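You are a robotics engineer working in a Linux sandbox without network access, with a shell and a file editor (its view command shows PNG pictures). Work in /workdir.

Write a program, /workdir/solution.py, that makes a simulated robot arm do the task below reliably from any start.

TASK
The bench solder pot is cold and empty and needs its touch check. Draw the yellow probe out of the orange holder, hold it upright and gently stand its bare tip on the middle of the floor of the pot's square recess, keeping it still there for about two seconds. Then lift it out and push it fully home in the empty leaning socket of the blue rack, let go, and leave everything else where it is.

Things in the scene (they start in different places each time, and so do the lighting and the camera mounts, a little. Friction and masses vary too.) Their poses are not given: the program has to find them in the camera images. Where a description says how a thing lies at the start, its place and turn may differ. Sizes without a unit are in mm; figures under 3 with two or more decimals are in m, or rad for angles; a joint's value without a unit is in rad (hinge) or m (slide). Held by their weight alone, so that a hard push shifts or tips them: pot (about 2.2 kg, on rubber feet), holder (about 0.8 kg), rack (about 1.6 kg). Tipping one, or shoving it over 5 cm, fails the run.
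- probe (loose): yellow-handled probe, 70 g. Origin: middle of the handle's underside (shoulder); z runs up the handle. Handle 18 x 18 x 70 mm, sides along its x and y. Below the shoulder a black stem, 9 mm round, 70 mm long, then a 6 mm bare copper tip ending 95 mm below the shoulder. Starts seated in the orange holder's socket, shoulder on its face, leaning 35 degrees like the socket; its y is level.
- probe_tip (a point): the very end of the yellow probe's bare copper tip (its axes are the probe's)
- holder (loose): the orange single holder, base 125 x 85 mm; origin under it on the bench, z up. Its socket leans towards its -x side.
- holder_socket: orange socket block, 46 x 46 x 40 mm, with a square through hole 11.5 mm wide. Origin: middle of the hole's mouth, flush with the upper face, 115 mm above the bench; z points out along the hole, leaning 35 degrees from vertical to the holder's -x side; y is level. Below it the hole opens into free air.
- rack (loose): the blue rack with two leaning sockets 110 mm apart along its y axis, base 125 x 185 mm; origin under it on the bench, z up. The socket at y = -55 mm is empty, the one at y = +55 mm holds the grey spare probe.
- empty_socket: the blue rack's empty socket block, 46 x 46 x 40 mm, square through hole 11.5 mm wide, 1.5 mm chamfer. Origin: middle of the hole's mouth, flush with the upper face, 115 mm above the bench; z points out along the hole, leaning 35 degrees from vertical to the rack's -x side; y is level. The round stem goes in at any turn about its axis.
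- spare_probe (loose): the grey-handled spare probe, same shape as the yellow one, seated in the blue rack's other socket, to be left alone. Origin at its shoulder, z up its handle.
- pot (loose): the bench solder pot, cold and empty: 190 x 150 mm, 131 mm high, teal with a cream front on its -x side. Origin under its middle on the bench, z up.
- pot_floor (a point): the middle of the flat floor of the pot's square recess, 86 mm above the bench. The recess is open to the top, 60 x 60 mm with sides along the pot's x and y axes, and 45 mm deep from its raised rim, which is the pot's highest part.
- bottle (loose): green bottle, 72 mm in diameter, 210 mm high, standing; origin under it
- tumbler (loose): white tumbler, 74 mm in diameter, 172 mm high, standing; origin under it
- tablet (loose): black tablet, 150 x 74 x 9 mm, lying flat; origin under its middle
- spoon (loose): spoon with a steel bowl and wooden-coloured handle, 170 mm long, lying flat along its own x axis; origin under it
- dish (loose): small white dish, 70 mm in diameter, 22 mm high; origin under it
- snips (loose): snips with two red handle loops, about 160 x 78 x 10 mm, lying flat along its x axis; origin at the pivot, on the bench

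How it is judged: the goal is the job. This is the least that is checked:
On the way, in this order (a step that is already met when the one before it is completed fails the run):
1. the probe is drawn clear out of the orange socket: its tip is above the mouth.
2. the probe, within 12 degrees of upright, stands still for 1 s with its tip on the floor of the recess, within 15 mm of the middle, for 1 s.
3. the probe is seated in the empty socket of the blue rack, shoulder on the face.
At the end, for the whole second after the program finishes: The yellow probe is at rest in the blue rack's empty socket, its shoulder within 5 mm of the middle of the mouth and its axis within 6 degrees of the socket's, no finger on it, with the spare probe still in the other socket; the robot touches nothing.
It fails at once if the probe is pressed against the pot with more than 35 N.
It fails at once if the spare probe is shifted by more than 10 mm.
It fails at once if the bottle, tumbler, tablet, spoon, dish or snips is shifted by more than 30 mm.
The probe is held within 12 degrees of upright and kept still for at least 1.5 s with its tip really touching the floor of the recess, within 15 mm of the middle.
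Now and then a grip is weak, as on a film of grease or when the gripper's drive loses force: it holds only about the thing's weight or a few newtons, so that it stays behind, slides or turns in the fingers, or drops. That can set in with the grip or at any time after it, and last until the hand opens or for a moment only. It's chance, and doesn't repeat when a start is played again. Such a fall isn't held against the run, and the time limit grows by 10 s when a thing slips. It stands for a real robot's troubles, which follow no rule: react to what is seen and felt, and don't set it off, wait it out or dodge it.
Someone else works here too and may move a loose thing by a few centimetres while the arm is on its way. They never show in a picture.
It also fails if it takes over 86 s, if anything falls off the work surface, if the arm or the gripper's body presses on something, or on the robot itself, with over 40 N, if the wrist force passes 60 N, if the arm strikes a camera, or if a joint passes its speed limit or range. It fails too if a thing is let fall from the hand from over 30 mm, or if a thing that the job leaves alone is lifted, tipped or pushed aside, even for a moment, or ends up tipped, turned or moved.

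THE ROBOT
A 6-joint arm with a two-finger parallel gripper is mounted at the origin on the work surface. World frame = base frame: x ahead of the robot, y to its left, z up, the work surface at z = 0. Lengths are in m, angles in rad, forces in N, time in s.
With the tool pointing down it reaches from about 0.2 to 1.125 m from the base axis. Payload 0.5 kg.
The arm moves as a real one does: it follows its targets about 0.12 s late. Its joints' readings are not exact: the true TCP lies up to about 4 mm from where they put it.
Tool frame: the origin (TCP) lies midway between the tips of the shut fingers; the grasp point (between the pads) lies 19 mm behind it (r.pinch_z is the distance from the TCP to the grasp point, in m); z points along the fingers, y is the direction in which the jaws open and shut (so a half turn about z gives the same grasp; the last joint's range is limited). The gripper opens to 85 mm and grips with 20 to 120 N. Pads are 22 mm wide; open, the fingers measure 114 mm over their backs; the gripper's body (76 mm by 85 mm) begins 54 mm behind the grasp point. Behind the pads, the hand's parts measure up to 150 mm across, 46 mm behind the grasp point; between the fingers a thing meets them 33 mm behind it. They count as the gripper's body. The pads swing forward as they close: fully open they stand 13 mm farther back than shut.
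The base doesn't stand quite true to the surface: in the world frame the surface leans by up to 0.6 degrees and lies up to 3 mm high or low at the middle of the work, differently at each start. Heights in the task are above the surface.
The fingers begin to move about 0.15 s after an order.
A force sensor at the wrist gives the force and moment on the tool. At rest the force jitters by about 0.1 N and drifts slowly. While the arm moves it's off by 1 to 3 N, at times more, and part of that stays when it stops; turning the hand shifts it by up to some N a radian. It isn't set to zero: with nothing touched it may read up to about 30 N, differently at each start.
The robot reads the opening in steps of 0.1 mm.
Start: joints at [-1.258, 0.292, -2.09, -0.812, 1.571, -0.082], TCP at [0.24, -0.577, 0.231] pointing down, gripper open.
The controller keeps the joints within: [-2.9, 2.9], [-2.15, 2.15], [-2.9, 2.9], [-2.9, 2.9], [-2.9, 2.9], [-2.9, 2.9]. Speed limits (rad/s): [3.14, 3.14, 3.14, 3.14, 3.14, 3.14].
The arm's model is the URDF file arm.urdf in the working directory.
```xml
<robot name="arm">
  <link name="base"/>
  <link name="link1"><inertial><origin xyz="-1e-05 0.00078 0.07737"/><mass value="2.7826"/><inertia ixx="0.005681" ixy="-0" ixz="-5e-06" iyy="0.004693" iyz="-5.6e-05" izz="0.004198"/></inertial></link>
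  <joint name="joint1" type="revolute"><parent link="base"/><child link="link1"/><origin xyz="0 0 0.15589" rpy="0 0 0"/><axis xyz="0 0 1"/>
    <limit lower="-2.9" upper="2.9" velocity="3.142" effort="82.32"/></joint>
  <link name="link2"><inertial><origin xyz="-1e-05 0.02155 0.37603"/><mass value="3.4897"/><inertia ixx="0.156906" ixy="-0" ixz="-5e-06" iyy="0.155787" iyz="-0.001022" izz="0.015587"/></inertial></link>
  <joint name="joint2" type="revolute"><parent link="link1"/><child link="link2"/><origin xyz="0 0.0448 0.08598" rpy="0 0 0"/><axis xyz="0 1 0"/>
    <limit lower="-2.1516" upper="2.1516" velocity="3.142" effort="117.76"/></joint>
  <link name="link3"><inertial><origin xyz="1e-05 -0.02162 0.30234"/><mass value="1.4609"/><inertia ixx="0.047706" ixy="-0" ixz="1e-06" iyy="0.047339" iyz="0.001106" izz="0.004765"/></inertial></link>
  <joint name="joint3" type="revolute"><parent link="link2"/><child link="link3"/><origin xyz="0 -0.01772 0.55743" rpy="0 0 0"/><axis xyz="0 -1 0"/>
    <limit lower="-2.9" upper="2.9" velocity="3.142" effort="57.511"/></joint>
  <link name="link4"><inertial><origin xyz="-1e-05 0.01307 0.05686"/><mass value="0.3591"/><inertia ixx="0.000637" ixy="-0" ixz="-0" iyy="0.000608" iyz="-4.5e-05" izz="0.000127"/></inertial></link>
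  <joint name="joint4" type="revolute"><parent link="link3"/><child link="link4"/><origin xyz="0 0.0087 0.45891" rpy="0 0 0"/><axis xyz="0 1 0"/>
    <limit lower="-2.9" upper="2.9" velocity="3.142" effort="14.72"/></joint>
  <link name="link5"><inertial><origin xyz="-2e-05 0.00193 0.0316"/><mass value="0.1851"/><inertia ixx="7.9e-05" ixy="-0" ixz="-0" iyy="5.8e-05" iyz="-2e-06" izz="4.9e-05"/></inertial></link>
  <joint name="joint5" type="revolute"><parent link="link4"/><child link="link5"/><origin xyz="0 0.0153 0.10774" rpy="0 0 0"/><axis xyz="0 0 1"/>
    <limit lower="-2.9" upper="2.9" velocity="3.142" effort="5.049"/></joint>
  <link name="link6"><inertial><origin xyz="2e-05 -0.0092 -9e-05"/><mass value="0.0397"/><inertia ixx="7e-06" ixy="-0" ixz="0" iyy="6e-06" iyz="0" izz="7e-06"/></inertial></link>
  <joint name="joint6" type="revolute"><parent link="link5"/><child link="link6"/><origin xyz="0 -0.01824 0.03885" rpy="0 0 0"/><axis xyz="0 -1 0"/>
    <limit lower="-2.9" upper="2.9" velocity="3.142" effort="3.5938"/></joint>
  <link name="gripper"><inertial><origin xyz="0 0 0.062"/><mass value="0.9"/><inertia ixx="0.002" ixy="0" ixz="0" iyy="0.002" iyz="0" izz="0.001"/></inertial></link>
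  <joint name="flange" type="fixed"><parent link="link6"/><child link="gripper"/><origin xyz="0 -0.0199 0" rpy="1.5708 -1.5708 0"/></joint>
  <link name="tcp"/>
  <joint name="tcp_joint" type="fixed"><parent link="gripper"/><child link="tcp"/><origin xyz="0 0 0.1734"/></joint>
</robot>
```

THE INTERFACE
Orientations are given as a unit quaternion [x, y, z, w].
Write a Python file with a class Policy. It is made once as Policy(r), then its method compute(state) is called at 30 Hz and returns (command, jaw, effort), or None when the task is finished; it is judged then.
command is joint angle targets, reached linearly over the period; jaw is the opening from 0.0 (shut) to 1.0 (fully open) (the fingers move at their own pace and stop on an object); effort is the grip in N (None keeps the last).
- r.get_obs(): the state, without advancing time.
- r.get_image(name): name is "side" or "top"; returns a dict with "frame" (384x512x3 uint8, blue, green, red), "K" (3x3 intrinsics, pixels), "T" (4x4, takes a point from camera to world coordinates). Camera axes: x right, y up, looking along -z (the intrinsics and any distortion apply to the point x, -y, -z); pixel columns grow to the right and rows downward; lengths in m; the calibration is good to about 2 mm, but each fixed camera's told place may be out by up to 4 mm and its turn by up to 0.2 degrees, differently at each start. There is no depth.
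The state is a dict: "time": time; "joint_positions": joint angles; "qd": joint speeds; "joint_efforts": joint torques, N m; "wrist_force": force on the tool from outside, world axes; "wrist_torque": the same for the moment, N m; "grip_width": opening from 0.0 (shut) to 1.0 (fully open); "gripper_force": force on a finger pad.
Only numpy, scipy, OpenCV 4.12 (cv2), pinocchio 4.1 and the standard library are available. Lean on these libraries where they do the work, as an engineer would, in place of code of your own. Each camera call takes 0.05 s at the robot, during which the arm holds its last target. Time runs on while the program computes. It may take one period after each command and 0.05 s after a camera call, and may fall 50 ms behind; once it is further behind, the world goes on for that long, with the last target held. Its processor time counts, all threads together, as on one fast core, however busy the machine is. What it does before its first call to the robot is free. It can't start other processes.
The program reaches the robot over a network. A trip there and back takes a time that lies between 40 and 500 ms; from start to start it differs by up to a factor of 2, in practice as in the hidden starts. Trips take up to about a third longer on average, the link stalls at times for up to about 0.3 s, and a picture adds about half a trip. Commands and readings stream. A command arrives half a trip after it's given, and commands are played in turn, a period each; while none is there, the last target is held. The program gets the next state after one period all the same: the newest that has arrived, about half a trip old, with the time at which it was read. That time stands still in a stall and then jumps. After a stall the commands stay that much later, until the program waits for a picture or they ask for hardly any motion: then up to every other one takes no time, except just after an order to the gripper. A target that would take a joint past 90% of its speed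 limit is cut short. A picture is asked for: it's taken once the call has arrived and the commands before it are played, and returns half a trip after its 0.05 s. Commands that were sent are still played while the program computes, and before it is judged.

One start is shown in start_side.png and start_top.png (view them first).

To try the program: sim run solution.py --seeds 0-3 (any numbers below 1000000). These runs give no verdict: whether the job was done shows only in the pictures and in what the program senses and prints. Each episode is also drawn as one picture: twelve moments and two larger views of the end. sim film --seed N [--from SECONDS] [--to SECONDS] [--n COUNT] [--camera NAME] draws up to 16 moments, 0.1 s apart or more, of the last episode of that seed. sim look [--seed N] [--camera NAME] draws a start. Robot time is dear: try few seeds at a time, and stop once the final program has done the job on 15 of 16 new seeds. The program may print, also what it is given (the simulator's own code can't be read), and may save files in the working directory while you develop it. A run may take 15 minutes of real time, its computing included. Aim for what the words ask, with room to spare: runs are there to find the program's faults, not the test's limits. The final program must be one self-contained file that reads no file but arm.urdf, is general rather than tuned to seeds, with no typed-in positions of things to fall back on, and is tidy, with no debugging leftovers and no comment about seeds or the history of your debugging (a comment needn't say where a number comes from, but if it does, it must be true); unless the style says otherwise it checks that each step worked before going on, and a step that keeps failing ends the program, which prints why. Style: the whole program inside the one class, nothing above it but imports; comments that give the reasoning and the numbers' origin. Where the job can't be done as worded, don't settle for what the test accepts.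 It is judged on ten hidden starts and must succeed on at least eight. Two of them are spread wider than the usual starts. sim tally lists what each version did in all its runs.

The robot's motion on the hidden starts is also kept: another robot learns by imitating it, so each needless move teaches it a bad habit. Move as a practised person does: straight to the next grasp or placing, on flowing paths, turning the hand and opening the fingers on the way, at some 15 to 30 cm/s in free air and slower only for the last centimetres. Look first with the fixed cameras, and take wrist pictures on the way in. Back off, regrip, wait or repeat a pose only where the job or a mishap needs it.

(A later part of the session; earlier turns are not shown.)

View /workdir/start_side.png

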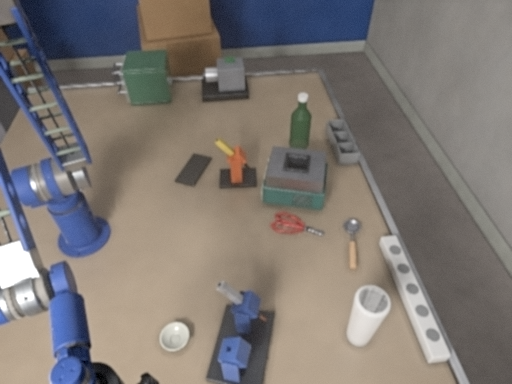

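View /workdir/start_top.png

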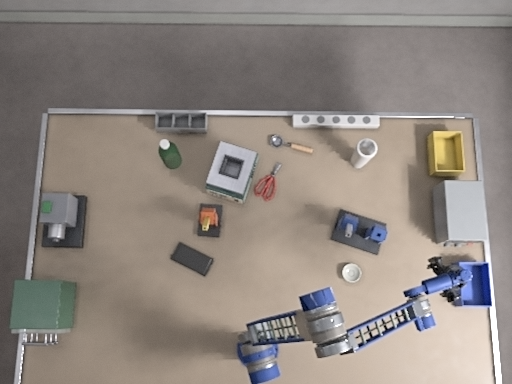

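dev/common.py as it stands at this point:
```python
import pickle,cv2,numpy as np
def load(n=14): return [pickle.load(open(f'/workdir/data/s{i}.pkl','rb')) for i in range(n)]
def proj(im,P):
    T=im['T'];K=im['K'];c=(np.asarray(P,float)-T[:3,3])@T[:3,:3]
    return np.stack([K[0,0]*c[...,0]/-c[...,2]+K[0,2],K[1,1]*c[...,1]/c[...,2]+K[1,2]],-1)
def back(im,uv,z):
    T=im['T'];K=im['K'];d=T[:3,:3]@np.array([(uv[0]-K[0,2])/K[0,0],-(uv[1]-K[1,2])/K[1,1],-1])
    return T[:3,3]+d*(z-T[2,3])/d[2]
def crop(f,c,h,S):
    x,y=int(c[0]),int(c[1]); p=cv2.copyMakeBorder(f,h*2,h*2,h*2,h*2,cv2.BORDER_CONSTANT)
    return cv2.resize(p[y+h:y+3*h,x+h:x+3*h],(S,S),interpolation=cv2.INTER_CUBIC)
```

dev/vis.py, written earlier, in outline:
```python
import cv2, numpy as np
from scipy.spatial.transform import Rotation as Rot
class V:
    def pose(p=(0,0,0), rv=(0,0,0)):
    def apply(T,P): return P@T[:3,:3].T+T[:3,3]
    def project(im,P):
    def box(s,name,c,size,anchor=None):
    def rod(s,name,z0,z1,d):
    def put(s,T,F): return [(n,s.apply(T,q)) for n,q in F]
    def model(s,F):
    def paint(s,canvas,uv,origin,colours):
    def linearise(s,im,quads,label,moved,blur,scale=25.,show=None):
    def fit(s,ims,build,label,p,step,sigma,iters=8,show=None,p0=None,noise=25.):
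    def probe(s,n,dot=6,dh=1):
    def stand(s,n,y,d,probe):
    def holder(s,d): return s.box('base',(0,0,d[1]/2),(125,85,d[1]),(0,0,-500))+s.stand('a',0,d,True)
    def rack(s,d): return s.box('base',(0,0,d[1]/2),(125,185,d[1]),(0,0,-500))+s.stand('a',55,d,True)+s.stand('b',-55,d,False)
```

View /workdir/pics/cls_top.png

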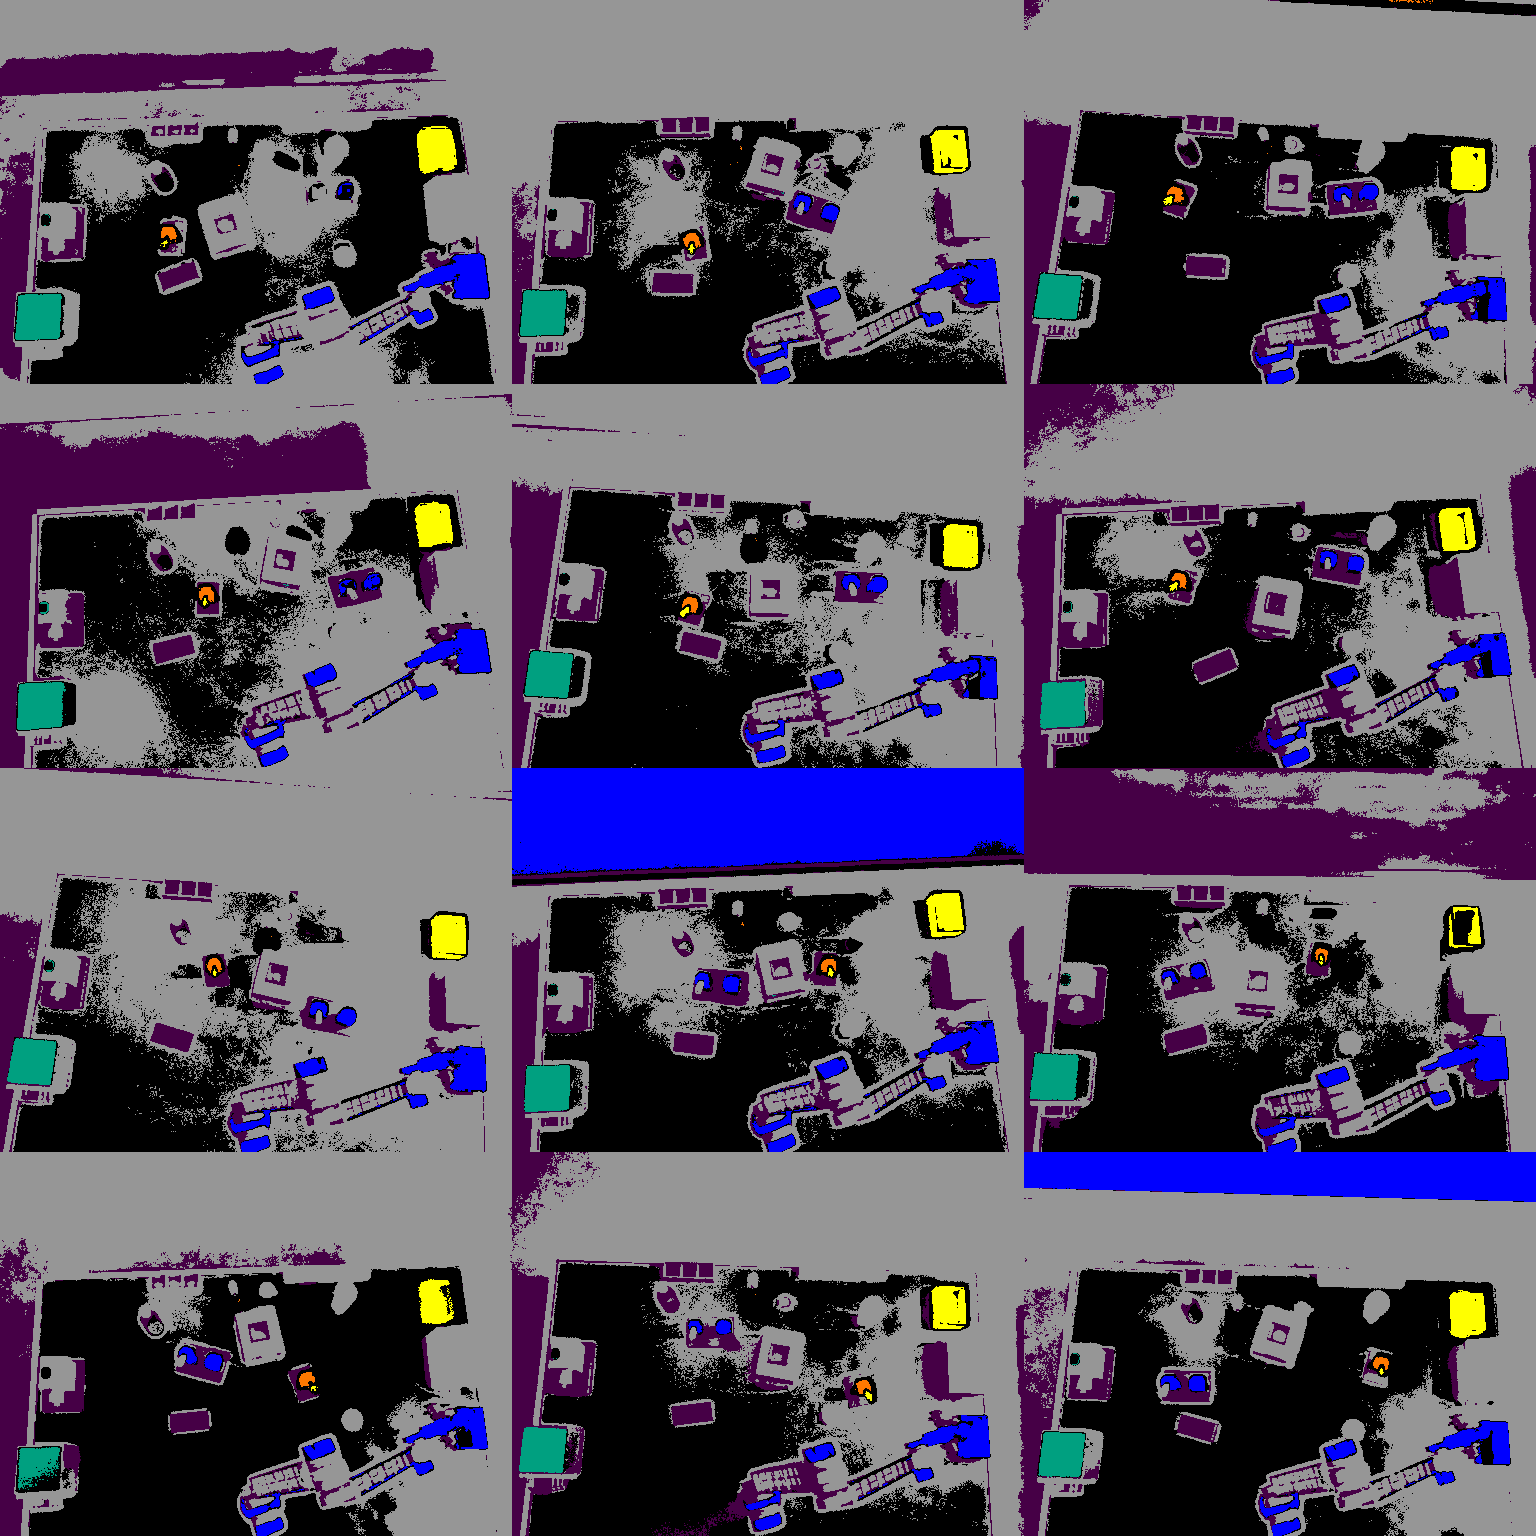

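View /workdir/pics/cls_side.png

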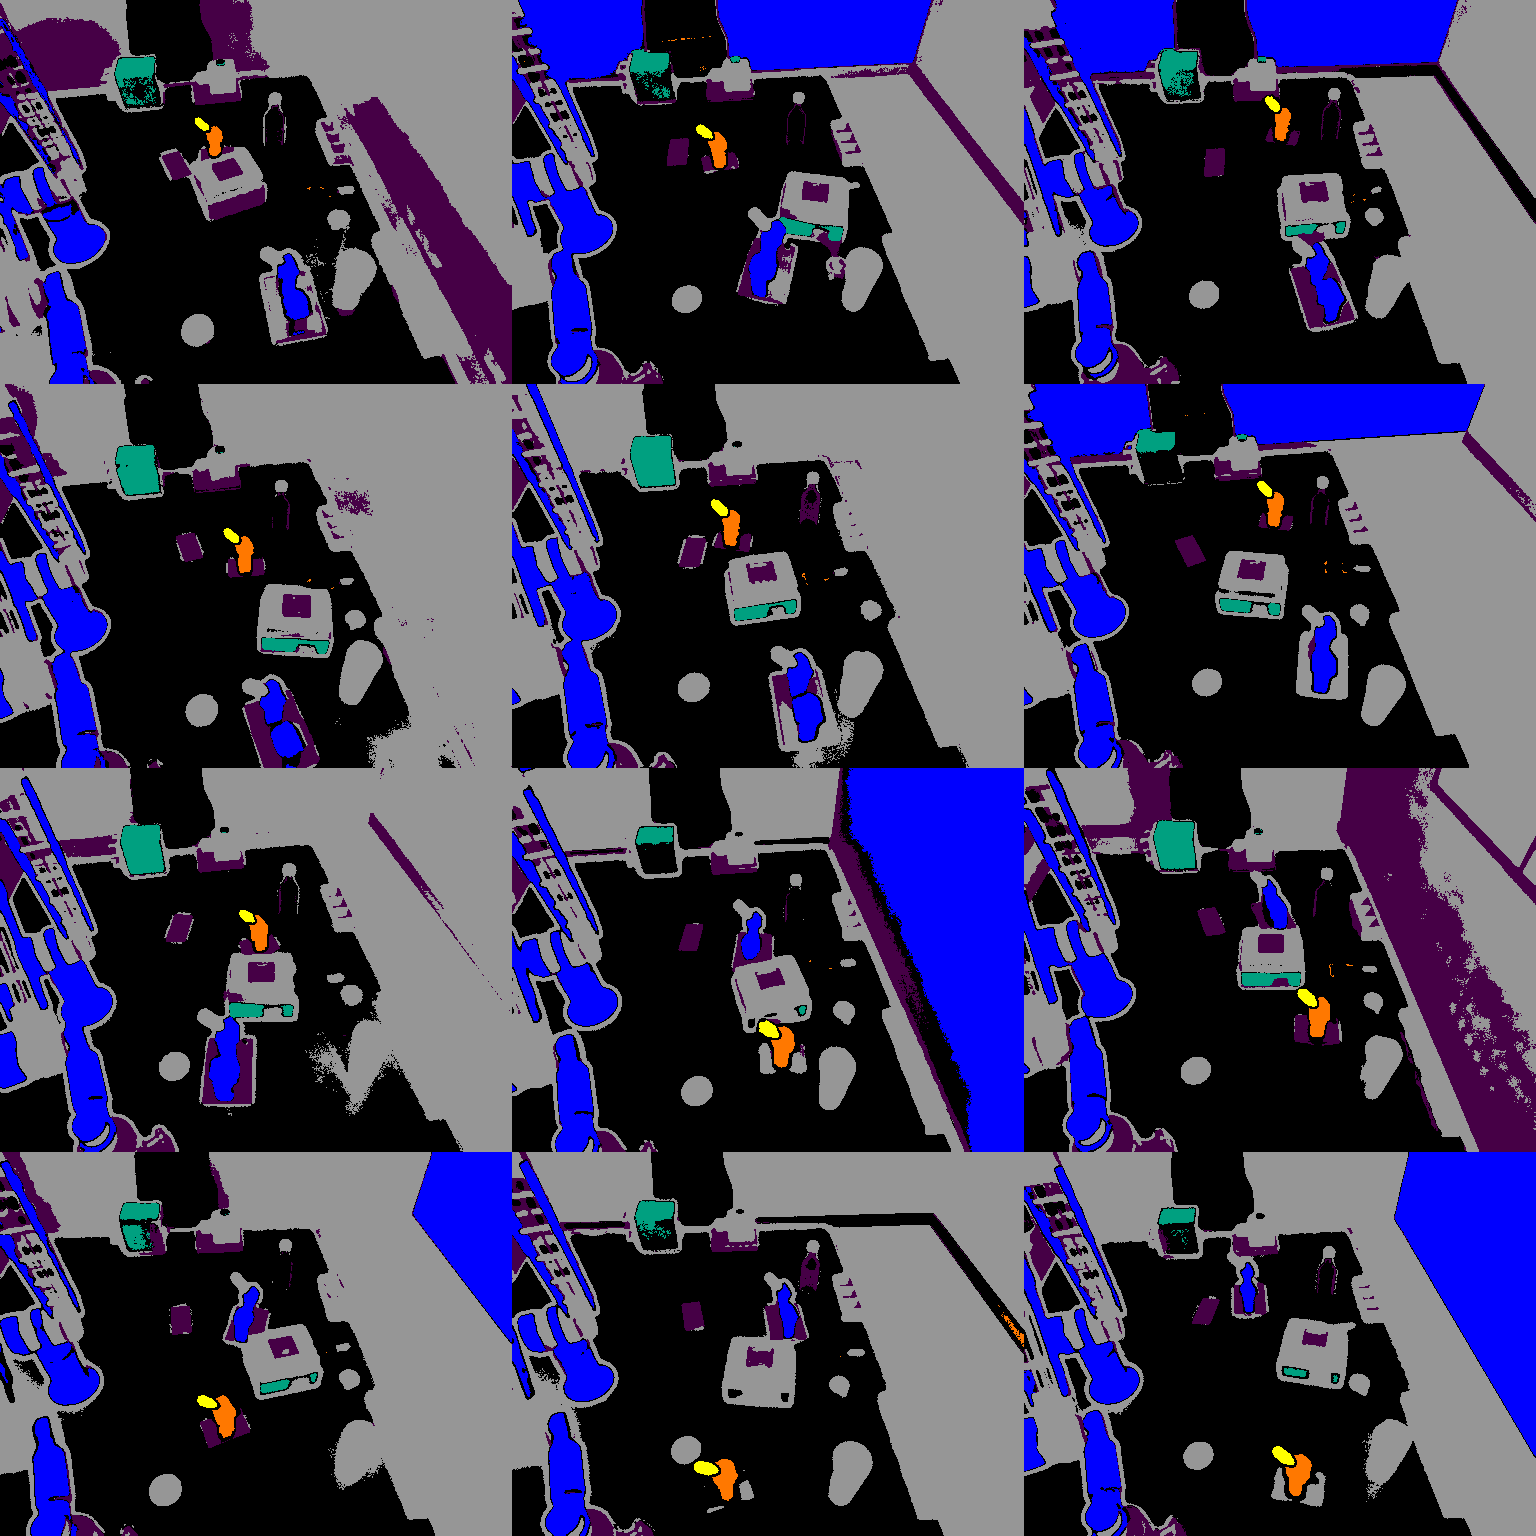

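```bash
cd /workdir; cat >> dev/vis.py <<'E'
    def classes(s,im):
        g=np.mgrid[.3:.8:.02,-.5:.5:.02,0:1].reshape(3,-1).T
        u,v=np.clip(s.project(im,g),0,(511,383)).astype(int).T
        b,g,r=cv2.split(cv2.log((im['frame']+np.float32(4))/(np.median(im['frame'][v,u],0)+4).astype(np.float32)))
        warm,green,light=r-b,g-(r+b)/2,(r+g+b)/3
        ramp=lambda a,lo,hi: np.clip((a-lo)/(hi-lo),0,1)
        return dict(orange=ramp(warm,.2,.45)*ramp(green,.12,.04),yellow=ramp(green,.06,.16)*ramp(warm,-.05,.15),
          blue=ramp(warm,-.45,-.7)*ramp(green,.2,.1),bench=ramp(abs(warm),.18,.08)*ramp(light,-.9,-.6),
          grey=ramp(abs(warm+.28),.24,.14)*ramp(light,-.65,-.35),dark=ramp(light,-.25,-.55)*ramp(abs(warm+.2),.5,.3),
          teal=ramp(green,.04,.12)*ramp(warm,-.15,-.35))
    def marks(s,mx=-10):
        def grid(xs,ys,zs): return np.array(np.meshgrid(xs,ys,zs)).reshape(3,-1).T/1000
        def ring(a,b,z):
            g=grid(np.linspace(-a,a,4),np.linspace(-b,b,4),[z]); return g[(abs(g[:,0])>a/1200)|(abs(g[:,1])>b/1200)]
        M=lambda y: s.pose((mx/1000,y/1000,.115),(0,-s.LEAN,0))
        block=grid([-15,0,15],[-17,17],[-5,-20])
        return dict(
          holder=[('orange',s.apply(M(0),block),2),('yellow',s.apply(M(0),grid([0],[-4,4],[20,40,60])),2),('dark',ring(55,35,8),1),('bench',ring(72,52,0),1)],
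          rack=[('blue',np.vstack([s.apply(M(y),block) for y in (-55,55)]),3),('grey',s.apply(M(55),grid([0],[0],[20,40,60])),.5),('dark',ring(55,85,8),1),('bench',ring(72,102,0),1)],
          pot=[('dark',ring(33,33,131),2),('grey',ring(48,48,128),2),('grey',ring(78,62,128),1),('teal',grid([-70,-30,10,80],[-75],[25,55]),1),('bench',ring(112,90,60),1)])
    def score(s,ims,marks,poses):
        out=np.zeros((len(ims),len(poses)))
        rot=np.exp(1j*poses[:,2:]).astype(np.complex64); at=(poses[:,:1]+1j*poses[:,1:2]).astype(np.complex64)
        for cls,P,w in marks:
            xy=at+rot*(P[:,0]+1j*P[:,1]).astype(np.complex64)
            for k,im in enumerate(ims):
                M=(im['K']*[1,-1,-1]@np.linalg.inv(im['T'])[:3]).astype(np.float32)
                u,v,d=(m[0]*xy.real+m[1]*xy.imag+(m[2]*P[:,2]+m[3]).astype(np.float32) for m in M)
                out[k]+=w*cv2.remap(im['cls'][cls],u/d,v/d,cv2.INTER_LINEAR).mean(1)
        return out/sum(m[2] for m in marks)
    def search(s,ims,marks):
        g=lambda *a: np.array(np.meshgrid(*a)).reshape(3,-1).T
        c=g(np.arange(.25,.95,.015),np.arange(-.65,.65,.015),[-.6,0,.6])
        for keep,d,a in ((12,.01,.2),(3,.004,.07),(1,.002,.03)):
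            sc=s.score(ims,marks,c).mean(0); k=np.arange(-2,3)
            c=(c[np.argsort(-sc)[:keep],None]+g(k*d,k*d,k*a)).reshape(-1,3)
        sc=s.score(ims,marks,c); i=sc.mean(0).argmax()
        return c[i],sc[:,i]
E
cat > dev/t1.py <<'E'
import sys,time; sys.path.insert(0,'dev')
from common import *; from vis import V
np.set_printoptions(precision=3,suppress=True,linewidth=170)
D=load(); v=V(); M=v.marks()
dims=dict(holder=[-10,8,0,36,26,6,100,12.],rack=[-10,8,0,36,26,6,100,12.],pot=[-3,190,150,5,80,0,174,140,127,76.])
out={}; tiles={n:[] for n in M}
for i,d in enumerate(D):
    ims=[dict(d[c+'0'],blur=b) for c,b in(('side',.8),('top',.55))]
    t=time.process_time()
    for im in ims: im['cls']=v.classes(im)
    for n in M:
        p,sc=v.search(ims,M[n]); t1=time.process_time()
        m=v.model(getattr(v,n)(dims[n]))
        def build(p,k): return v.apply(v.pose((p[2*k],p[2*k+1],0),(0,0,p[4])),m['quads'])
        show=[]
        q,H,c,_=v.fit(ims,build,m['label'],[p[0],p[1],p[0],p[1],p[2]],[.0015]*4+[.02],np.ones(5),show=show)
        t2=time.process_time()
        print(i,n,p,sc,q,np.array(c),'%.2f %.2f'%(t1-t,t2-t1)); t=t2
        out[i,n]=q
        tiles[n].append(np.hstack([cv2.resize(np.clip(a,0,255).astype('uint8'),(240,240),interpolation=cv2.INTER_CUBIC) for pr in show for a in pr]))
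pickle.dump(out,open('dev/poses.pkl','wb'))
for n in M: cv2.imwrite(f'pics/f_{n}.png',np.vstack([np.hstack(tiles[n][i:i+2]) for i in range(0,14,2)]))
E
OMP_NUM_THREADS=1 OPENBLAS_NUM_THREADS=1 python dev/t1.py
```

View /workdir/pics/f_rack.png

```text
0 holder [ 0.432  0.331 -0.04 ] [0.699 0.786] [ 0.432  0.324  0.428  0.333 -0.056] [0.601 0.525] 0.03 0.03
0 rack [ 0.579 -0.297  0.04 ] [0.854 0.38 ] [ 0.576 -0.293  0.574 -0.295  0.028] [0.284 0.806] 0.02 0.06
0 pot [0.455 0.123 0.3  ] [0.674 0.843] [0.46  0.108 0.455 0.122 0.274] [0.239 0.513] 0.02 0.05
1 holder [0.4   0.272 0.21 ] [0.862 0.845] [0.395 0.275 0.403 0.272 0.157] [0.324 0.452] 0.02 0.03
1 rack [ 0.515 -0.187 -0.37 ] [0.907 0.95 ] [ 0.511 -0.186  0.517 -0.187 -0.338] [0.401 0.652] 0.02 0.06
1 pot [ 0.67  -0.025 -0.3  ] [0.857 0.803] [ 0.667 -0.029  0.673 -0.027 -0.289] [0.47  0.441] 0.02 0.05
2 holder [ 0.552  0.403 -0.3  ] [0.921 0.82 ] [ 0.548  0.41   0.55   0.404 -0.269] [0.216 0.486] 0.02 0.03
2 rack [ 0.598 -0.271  0.16 ] [0.827 0.879] [ 0.6   -0.271  0.598 -0.274  0.177] [0.299 0.476] 0.02 0.06
2 pot [ 0.605 -0.016 -0.03 ] [0.881 0.832] [ 0.606 -0.016  0.606 -0.018 -0.001] [0.289 0.446] 0.02 0.04
3 holder [ 0.515  0.18  -0.07 ] [0.895 0.802] [ 0.513  0.184  0.513  0.18  -0.068] [0.317 0.332] 0.02 0.03
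3 rack [ 0.513 -0.389  0.16 ] [0.799 0.664] [ 0.515 -0.394  0.513 -0.391  0.158] [0.38  0.397] 0.02 0.07
3 pot [ 0.612 -0.117 -0.27 ] [0.935 0.851] [ 0.614 -0.119  0.614 -0.117 -0.247] [0.334 0.55 ] 0.02 0.05
4 holder [ 0.435  0.292 -0.34 ] [0.873 0.806] [ 0.434  0.296  0.435  0.297 -0.244] [0.283 0.529] 0.02 0.03
4 rack [ 0.557 -0.338  0.   ] [0.844 0.857] [ 0.558 -0.34   0.558 -0.341  0.01 ] [0.491 0.536] 0.02 0.07
4 pot [0.5   0.009 0.04 ] [0.912 0.813] [0.501 0.005 0.502 0.008 0.058] [0.298 0.402] 0.02 0.05
5 holder [ 0.585  0.372 -0.2  ] [0.906 0.784] [ 0.58   0.374  0.585  0.369 -0.29 ] [0.293 0.513] 0.03 0.03
5 rack [ 0.628 -0.247 -0.27 ] [0.768 0.919] [ 0.626 -0.246  0.63  -0.247 -0.236] [0.464 0.43 ] 0.02 0.06
5 pot [ 0.468  0.015 -0.27 ] [0.911 0.831] [ 0.466  0.014  0.469  0.014 -0.245] [0.31  0.368] 0.02 0.05
6 holder [0.544 0.172 0.2  ] [0.824 0.782] [0.544 0.181 0.549 0.173 0.215] [0.361 0.517] 0.02 0.03
6 rack [ 0.4   -0.279 -0.2  ] [0.935 0.868] [ 0.398 -0.275  0.401 -0.276 -0.144] [0.378 0.86 ] 0.02 0.06
6 pot [ 0.518 -0.06  -0.16 ] [0.906 0.796] [ 0.519 -0.059  0.521 -0.062 -0.157] [0.389 0.441] 0.02 0.05
7 holder [ 0.547 -0.24  -0.04 ] [0.849 0.74 ] [ 0.544 -0.243  0.547 -0.24  -0.097] [0.346 0.598] 0.02 0.03
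7 rack [ 0.502  0.177 -0.23 ] [0.756 0.898] [ 0.5    0.175  0.502  0.176 -0.169] [0.59  0.495] 0.02 0.05
7 pot [ 0.532 -0.059  0.16 ] [0.808 0.837] [ 0.532 -0.065  0.533 -0.058  0.169] [0.438 0.461] 0.02 0.05
8 holder [ 0.613 -0.165 -0.17 ] [0.856 0.665] [ 0.613 -0.156  0.612 -0.163 -0.136] [0.479 0.392] 0.03 0.03
8 rack [0.525 0.347 0.2  ] [0.741 0.717] [0.527 0.357 0.525 0.346 0.251] [0.473 0.52 ] 0.02 0.05
8 pot [ 0.497  0.071 -0.07 ] [0.908 0.813] [ 0.501  0.077  0.498  0.07  -0.075] [0.244 0.322] 0.02 0.04
9 holder [ 0.444 -0.19   0.34 ] [0.874 0.732] [ 0.436 -0.185  0.445 -0.187  0.302] [0.322 0.438] 0.03 0.04
9 rack [ 0.538  0.207 -0.27 ] [0.764 0.871] [ 0.531  0.206  0.541  0.207 -0.306] [0.505 0.398] 0.02 0.05
9 pot [ 0.619 -0.015  0.13 ] [0.854 0.813] [ 0.618 -0.014  0.622 -0.014  0.173] [0.279 0.459] 0.02 0.05
10 holder [ 0.403 -0.358  0.33 ] [0.759 0.698] [ 0.404 -0.359  0.405 -0.361  0.253] [0.271 0.425] 0.03 0.04
10 rack [0.617 0.213 0.04 ] [0.801 0.739] [0.619 0.224 0.621 0.213 0.05 ] [0.192 0.421] 0.02 0.05
10 pot [ 0.51  -0.047 -0.16 ] [0.747 0.79 ] [ 0.513 -0.042  0.513 -0.05  -0.163] [0.184 0.34 ] 0.02 0.05
11 holder [ 0.517 -0.361 -0.26 ] [0.814 0.663] [ 0.519 -0.364  0.514 -0.364 -0.264] [0.322 0.584] 0.03 0.04
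11 rack [0.42  0.369 0.   ] [0.807 0.87 ] [0.422 0.368 0.416 0.368 0.007] [0.236 0.338] 0.02 0.04
11 pot [ 0.609  0.021 -0.31 ] [0.781 0.785] [ 0.612  0.02   0.605  0.022 -0.278] [0.272 0.427] 0.02 0.05
12 holder [ 0.462  0.41  -0.3  ] [0.877 0.798] [ 0.457  0.408  0.468  0.409 -0.26 ] [0.261 0.374] 0.02 0.03
12 rack [ 0.485 -0.219  0.03 ] [0.884 0.664] [ 0.479 -0.219  0.485 -0.22   0.029] [0.33  0.462] 0.02 0.06
12 pot [ 0.535  0.018 -0.2  ] [0.9   0.816] [ 0.533  0.018  0.538  0.018 -0.182] [0.62  0.417] 0.02 0.04
13 holder [ 0.54  -0.294  0.11 ] [0.886 0.619] [ 0.536 -0.294  0.545 -0.296  0.017] [0.287 0.479] 0.03 0.04
13 rack [ 0.575  0.233 -0.04 ] [0.801 0.783] [ 0.571  0.238  0.58   0.234 -0.043] [0.343 0.308] 0.02 0.05
13 pot [ 0.637 -0.022  0.24 ] [0.899 0.723] [ 0.64  -0.019  0.643 -0.019  0.267] [0.286 0.472] 0.02 0.05
```

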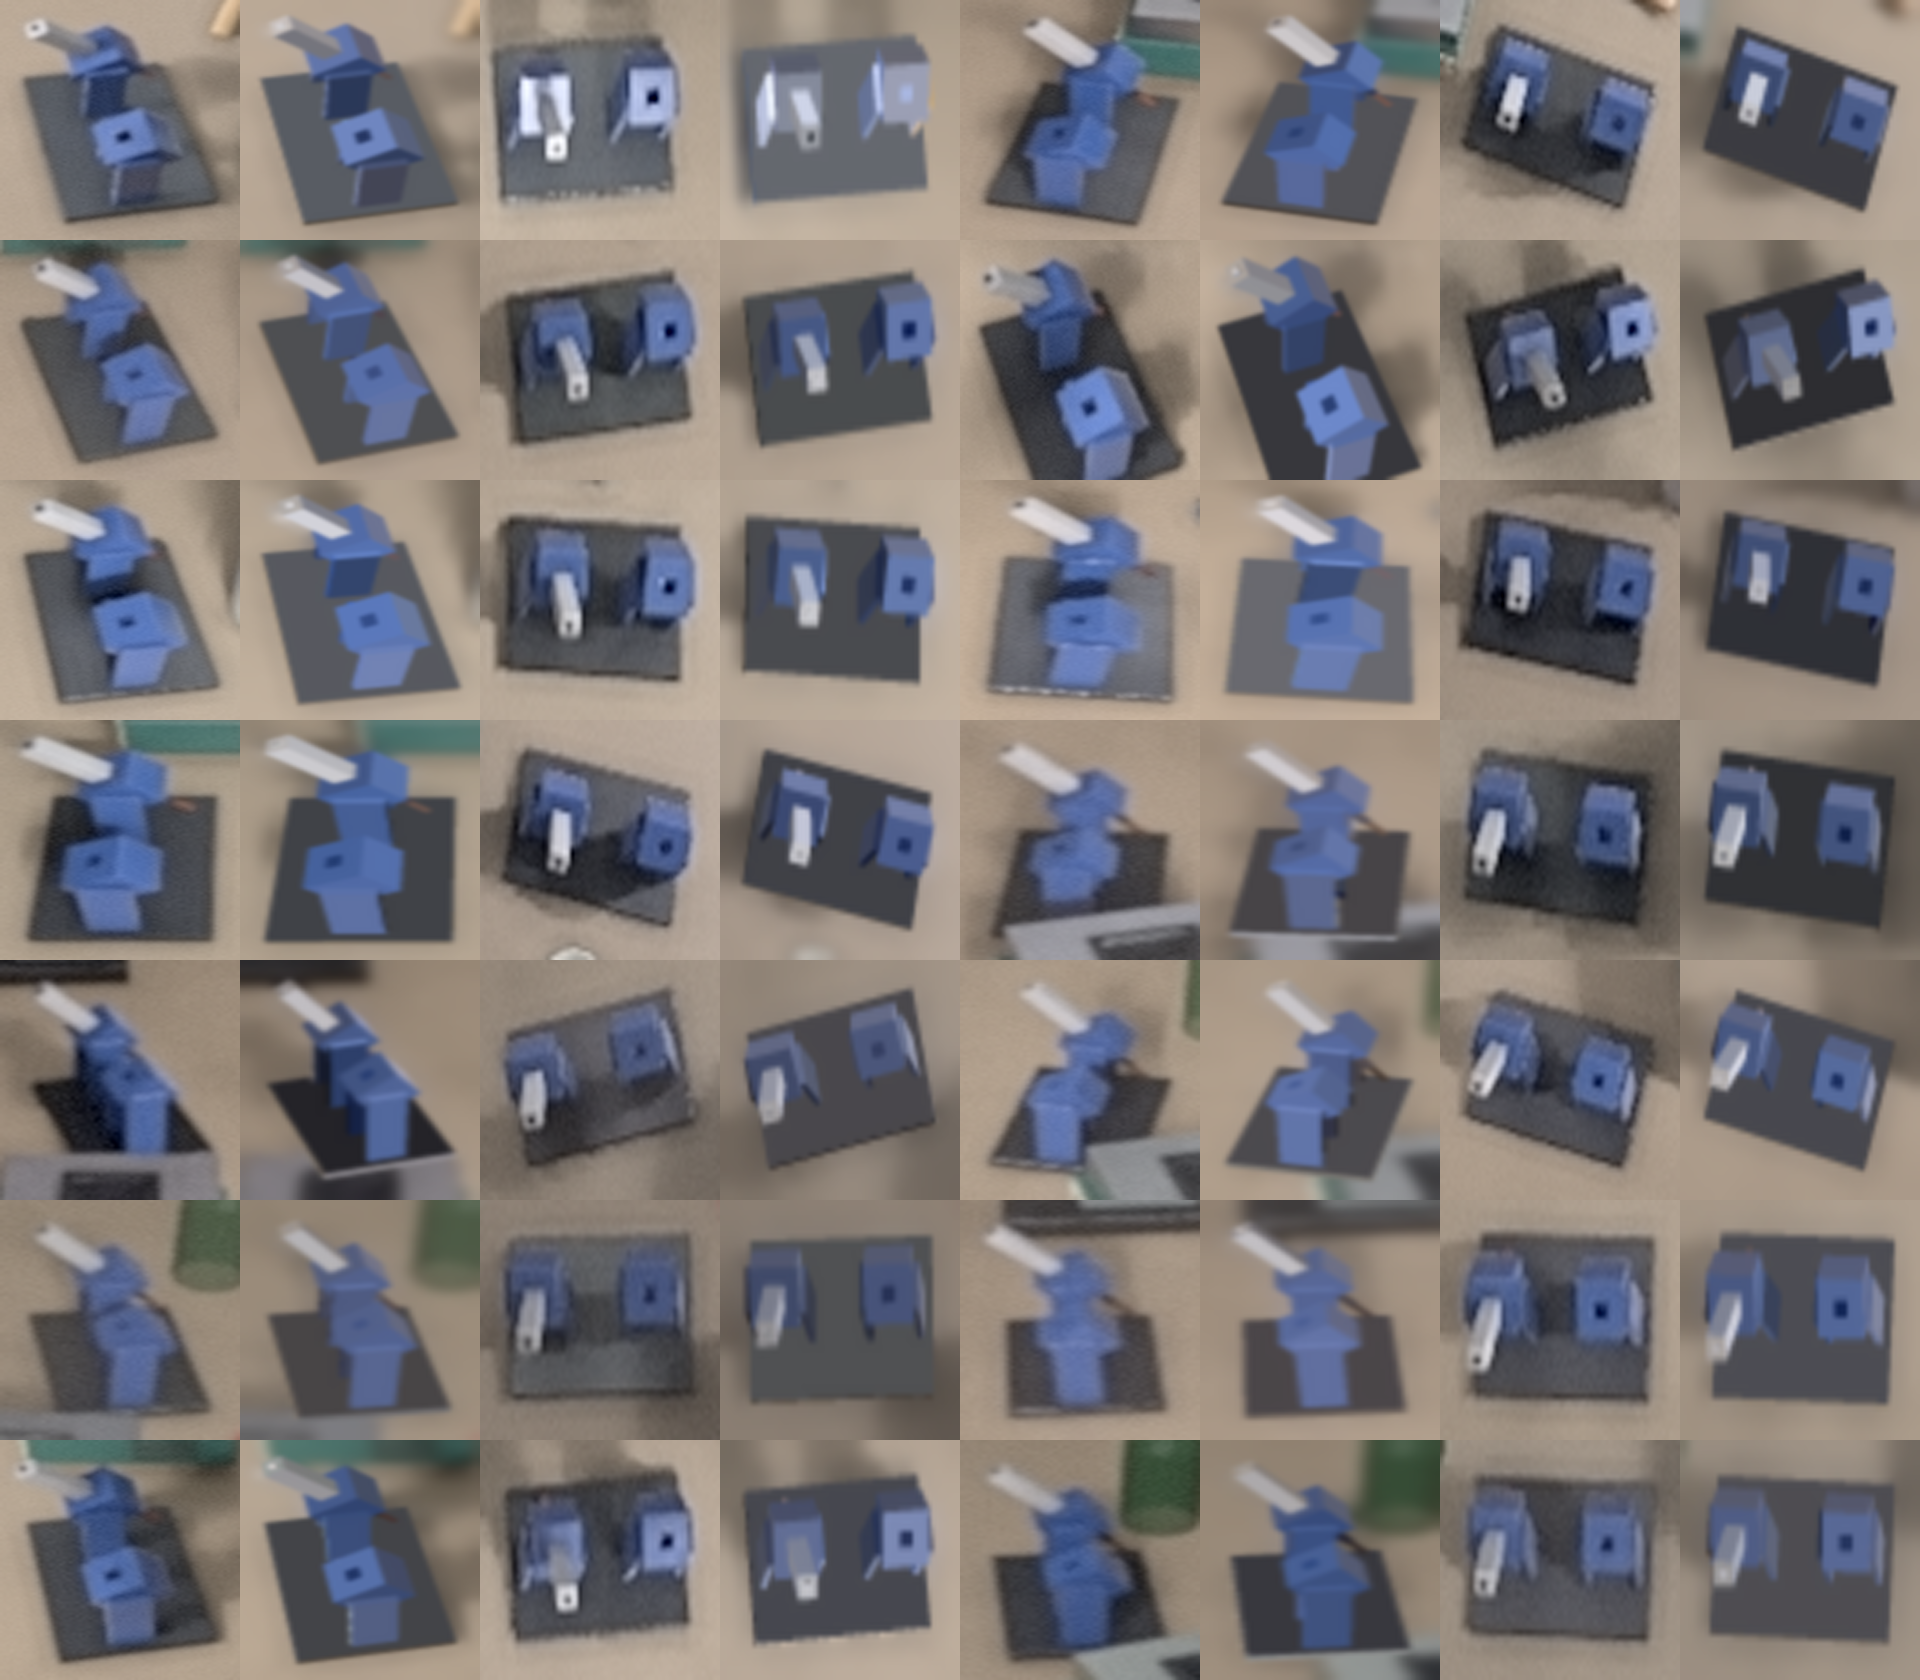

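```bash
cd /workdir; cat > dev/t2.py <<'E'
import sys,time; sys.path.insert(0,'dev')
from common import *; from vis import V
np.set_printoptions(precision=2,suppress=True,linewidth=170)
D=load(); 
class W(V):
    def stand(s,n,y,d,probe):
        mx,t,px,pw,py,pt,ph,hole,sag,dot,hl,dz=d[:12]
        M=s.pose((mx/1000,y/1000,.115+dz/1000),(0,-s.LEAN,0))
        F=s.box(n+'b',(0,0,-20),(46,46,40))
        if probe:
            F+=s.put(s.pose((0,0,0),(0,-np.radians(sag),0)),s.box(n+'h',(0,0,hl/2),(18,18,hl))+s.box(n+'d',(0,0,hl),(dot,dot,.1))[4:5]+s.rod(n+'s',-70,-40,8.5)+s.rod(n+'t',-95,-70,5.5))
        else: F+=s.box(n+'o',(0,0,0),(hole,hole,.1))[4:5]
        F=s.put(M,F)
        for sg in (-1,1):
            F+=s.box(f'{n}p{sg}',(px,y+sg*py,(t+ph)/2),(pw,pt,ph-t),(mx+11.5,y+sg*py,98.6))
        return F
v=W()
P=pickle.load(open('dev/poses.pkl','rb'))
n=sys.argv[1]
d=np.array(dict(holder=[-10,8,0,36,26,6,100,12.,0,6,70,0],rack=[-10,8,0,36,26,6,100,12.,0,6,70,0],pot=[-3,190,150,5,80,0,174,140,127,76.])[n])
for it in range(8):
    m=v.model(getattr(v,n)(d)); nd=len(d)
    dQ=np.array([v.model(getattr(v,n)(d+e))['quads']-m['quads'] for e in np.eye(nd)])
    HH=np.eye(nd)*1e-2;gg=np.zeros(nd);C=[]
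    for i,dd in enumerate(D):
        ims=[dict(dd[c+'0'],frame=(dd[c+'0']['frame'].astype(np.float32)+dd[c+'1']['frame'])/2,blur=b) for c,b in(('side',.8),('top',.5))]
        def build(p,k): return v.apply(v.pose((p[2*k],p[2*k+1],0),(0,0,p[4])),m['quads']+(np.tensordot(p[5:],dQ,1) if len(p)>5 else 0))
        P[i,n],*_=v.fit(ims,build,m['label'],P[i,n],[.0015]*4+[.02],np.ones(5),iters=3)
        q,H,c,g=v.fit(ims,build,m['label'],np.r_[P[i,n],np.zeros(nd)],[.0015]*4+[.02]+[1.]*nd,np.ones(5+nd)*1e3,iters=1)
        S=H[5:,:5]@np.linalg.inv(H[:5,:5]); HH+=H[5:,5:]-S@H[:5,5:]; gg+=g[5:]-S@g[:5]; C.append(c)
    d=d+np.clip(np.linalg.solve(HH,gg),-3,3); print(n,d,np.mean(C,0))
for b in (.3,.4,.5,.6,.7,.8,.9,1.):
    C=[]
    for i,dd in enumerate(D):
        ims=[dict(dd[c+'0'],blur=b) for c in('side','top')]
        C.append(v.fit(ims,build,m['label'],P[i,n],[.0015]*4+[.02],np.ones(5),iters=1)[2])
    print(b,np.mean(C,0)*100)
E
export OMP_NUM_THREADS=1 OPENBLAS_NUM_THREADS=1; for n in holder rack pot; do python dev/t2.py $n > /tmp/$n.txt & done; wait; cat /tmp/{holder,rack,pot}.txt
```

```text
holder [-10.82   9.08  -1.65  35.64  25.58   5.81 100.07  12.     1.26   6.44  69.39  -0.21] [0.33 0.48]
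holder [-11.24   9.75  -2.59  35.53  25.29   5.61 100.52  12.     2.37   6.17  69.28  -0.44] [0.29 0.46]
holder [-11.51  10.16  -3.11  35.47  25.08   5.78 100.8   12.     3.1    6.22  69.8   -0.79] [0.27 0.44]
holder [-11.7   10.47  -3.42  35.49  25.     5.77 101.55  12.     3.52   6.03  70.24  -0.86] [0.26 0.43]
holder [-11.78  10.59  -3.6   35.54  24.96   5.81 102.71  12.     3.71   5.93  70.76  -1.01] [0.25 0.42]
holder [-11.86  10.71  -3.69  35.52  24.86   5.9  104.13  12.     3.87   5.75  71.02  -1.01] [0.25 0.41]
holder [-11.88  10.82  -3.75  35.54  24.81   5.91 105.32  12.     3.86   5.77  71.4   -0.99] [0.25 0.41]
holder [-11.91  10.89  -3.78  35.55  24.78   5.91 106.4   12.     3.9    5.46  71.57  -0.94] [0.25 0.41]
0.3 [40. 47.]
0.4 [37.27 44.28]
0.5 [33.22 41.01]
0.6 [29.8  38.49]
0.7 [27.15 36.68]
0.8 [25.37 36.12]
0.9 [24.44 36.57]
1.0 [23.82 37.18]
rack [-10.79   8.6   -1.45  35.4   25.73   6.57  99.28  11.53   0.83   6.83  69.29  -0.61] [0.38 0.51]
rack [-11.26   9.01  -2.35  34.83  25.48   7.03  98.64  11.13   1.79   6.74  68.57  -1.01] [0.35 0.5 ]
rack [-11.56   9.23  -2.98  34.41  25.33   7.28  98.18  10.84   2.58   7.01  68.64  -1.32] [0.34 0.49]
rack [-11.75   9.43  -3.33  34.22  25.15   7.56  97.83  10.67   3.05   7.19  68.96  -1.54] [0.33 0.48]
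rack [-11.85   9.61  -3.53  34.08  25.01   7.73  97.73  10.5    3.29   6.96  69.49  -1.72] [0.33 0.48]
rack [-11.94   9.76  -3.63  34.01  24.91   7.91  97.67  10.36   3.55   6.86  69.77  -1.72] [0.33 0.47]
rack [-11.96   9.74  -3.71  33.95  24.94   8.02  97.41  10.28   3.58   6.55  70.22  -1.9 ] [0.33 0.46]
rack [-12.01   9.69  -3.77  33.96  25.02   7.98  97.06  10.28   3.64   6.26  70.55  -1.97] [0.33 0.45]
0.3 [45.68 50.64]
0.4 [43.24 48.01]
0.5 [39.99 45.51]
0.6 [37.13 43.66]
0.7 [34.76 42.16]
0.8 [33.24 41.67]
0.9 [32.29 42.1 ]
1.0 [31.59 42.57]
pot [ -1.39 188.38 148.78   6.23  79.85  -0.24 172.07 140.58 125.89  76.1 ] [0.33 0.43]
pot [ -0.49 187.07 147.83   7.22  80.28  -0.32 170.19 140.87 125.02  76.2 ] [0.3  0.39]
pot [ -0.12 186.4  147.07   7.61  80.73  -0.12 169.08 141.   124.52  76.33] [0.28 0.36]
pot [ -0.02 186.07 146.62   7.77  80.85   0.06 168.51 141.04 124.35  76.42] [0.28 0.36]
pot [ -0.02 185.92 146.16   7.63  80.85   0.15 168.22 141.02 124.16  76.39] [0.27 0.35]
pot [ -0.01 185.79 145.8    7.59  81.02   0.21 168.01 141.   124.22  76.39] [0.27 0.35]
pot [  0.01 185.75 145.47   7.55  81.33   0.26 167.87 140.95 124.28  76.41] [0.27 0.35]
pot [  0.01 185.79 145.2    7.5   81.64   0.3  167.82 140.91 124.3   76.43] [0.27 0.35]
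0.3 [32.82 38.93]
0.4 [31.77 37.4 ]
0.5 [30.46 35.54]
0.6 [29.23 34.39]
0.7 [28.1  33.89]
0.8 [27.57 34.23]
0.9 [27.46 35.15]
1.0 [27.39 36.17]
```

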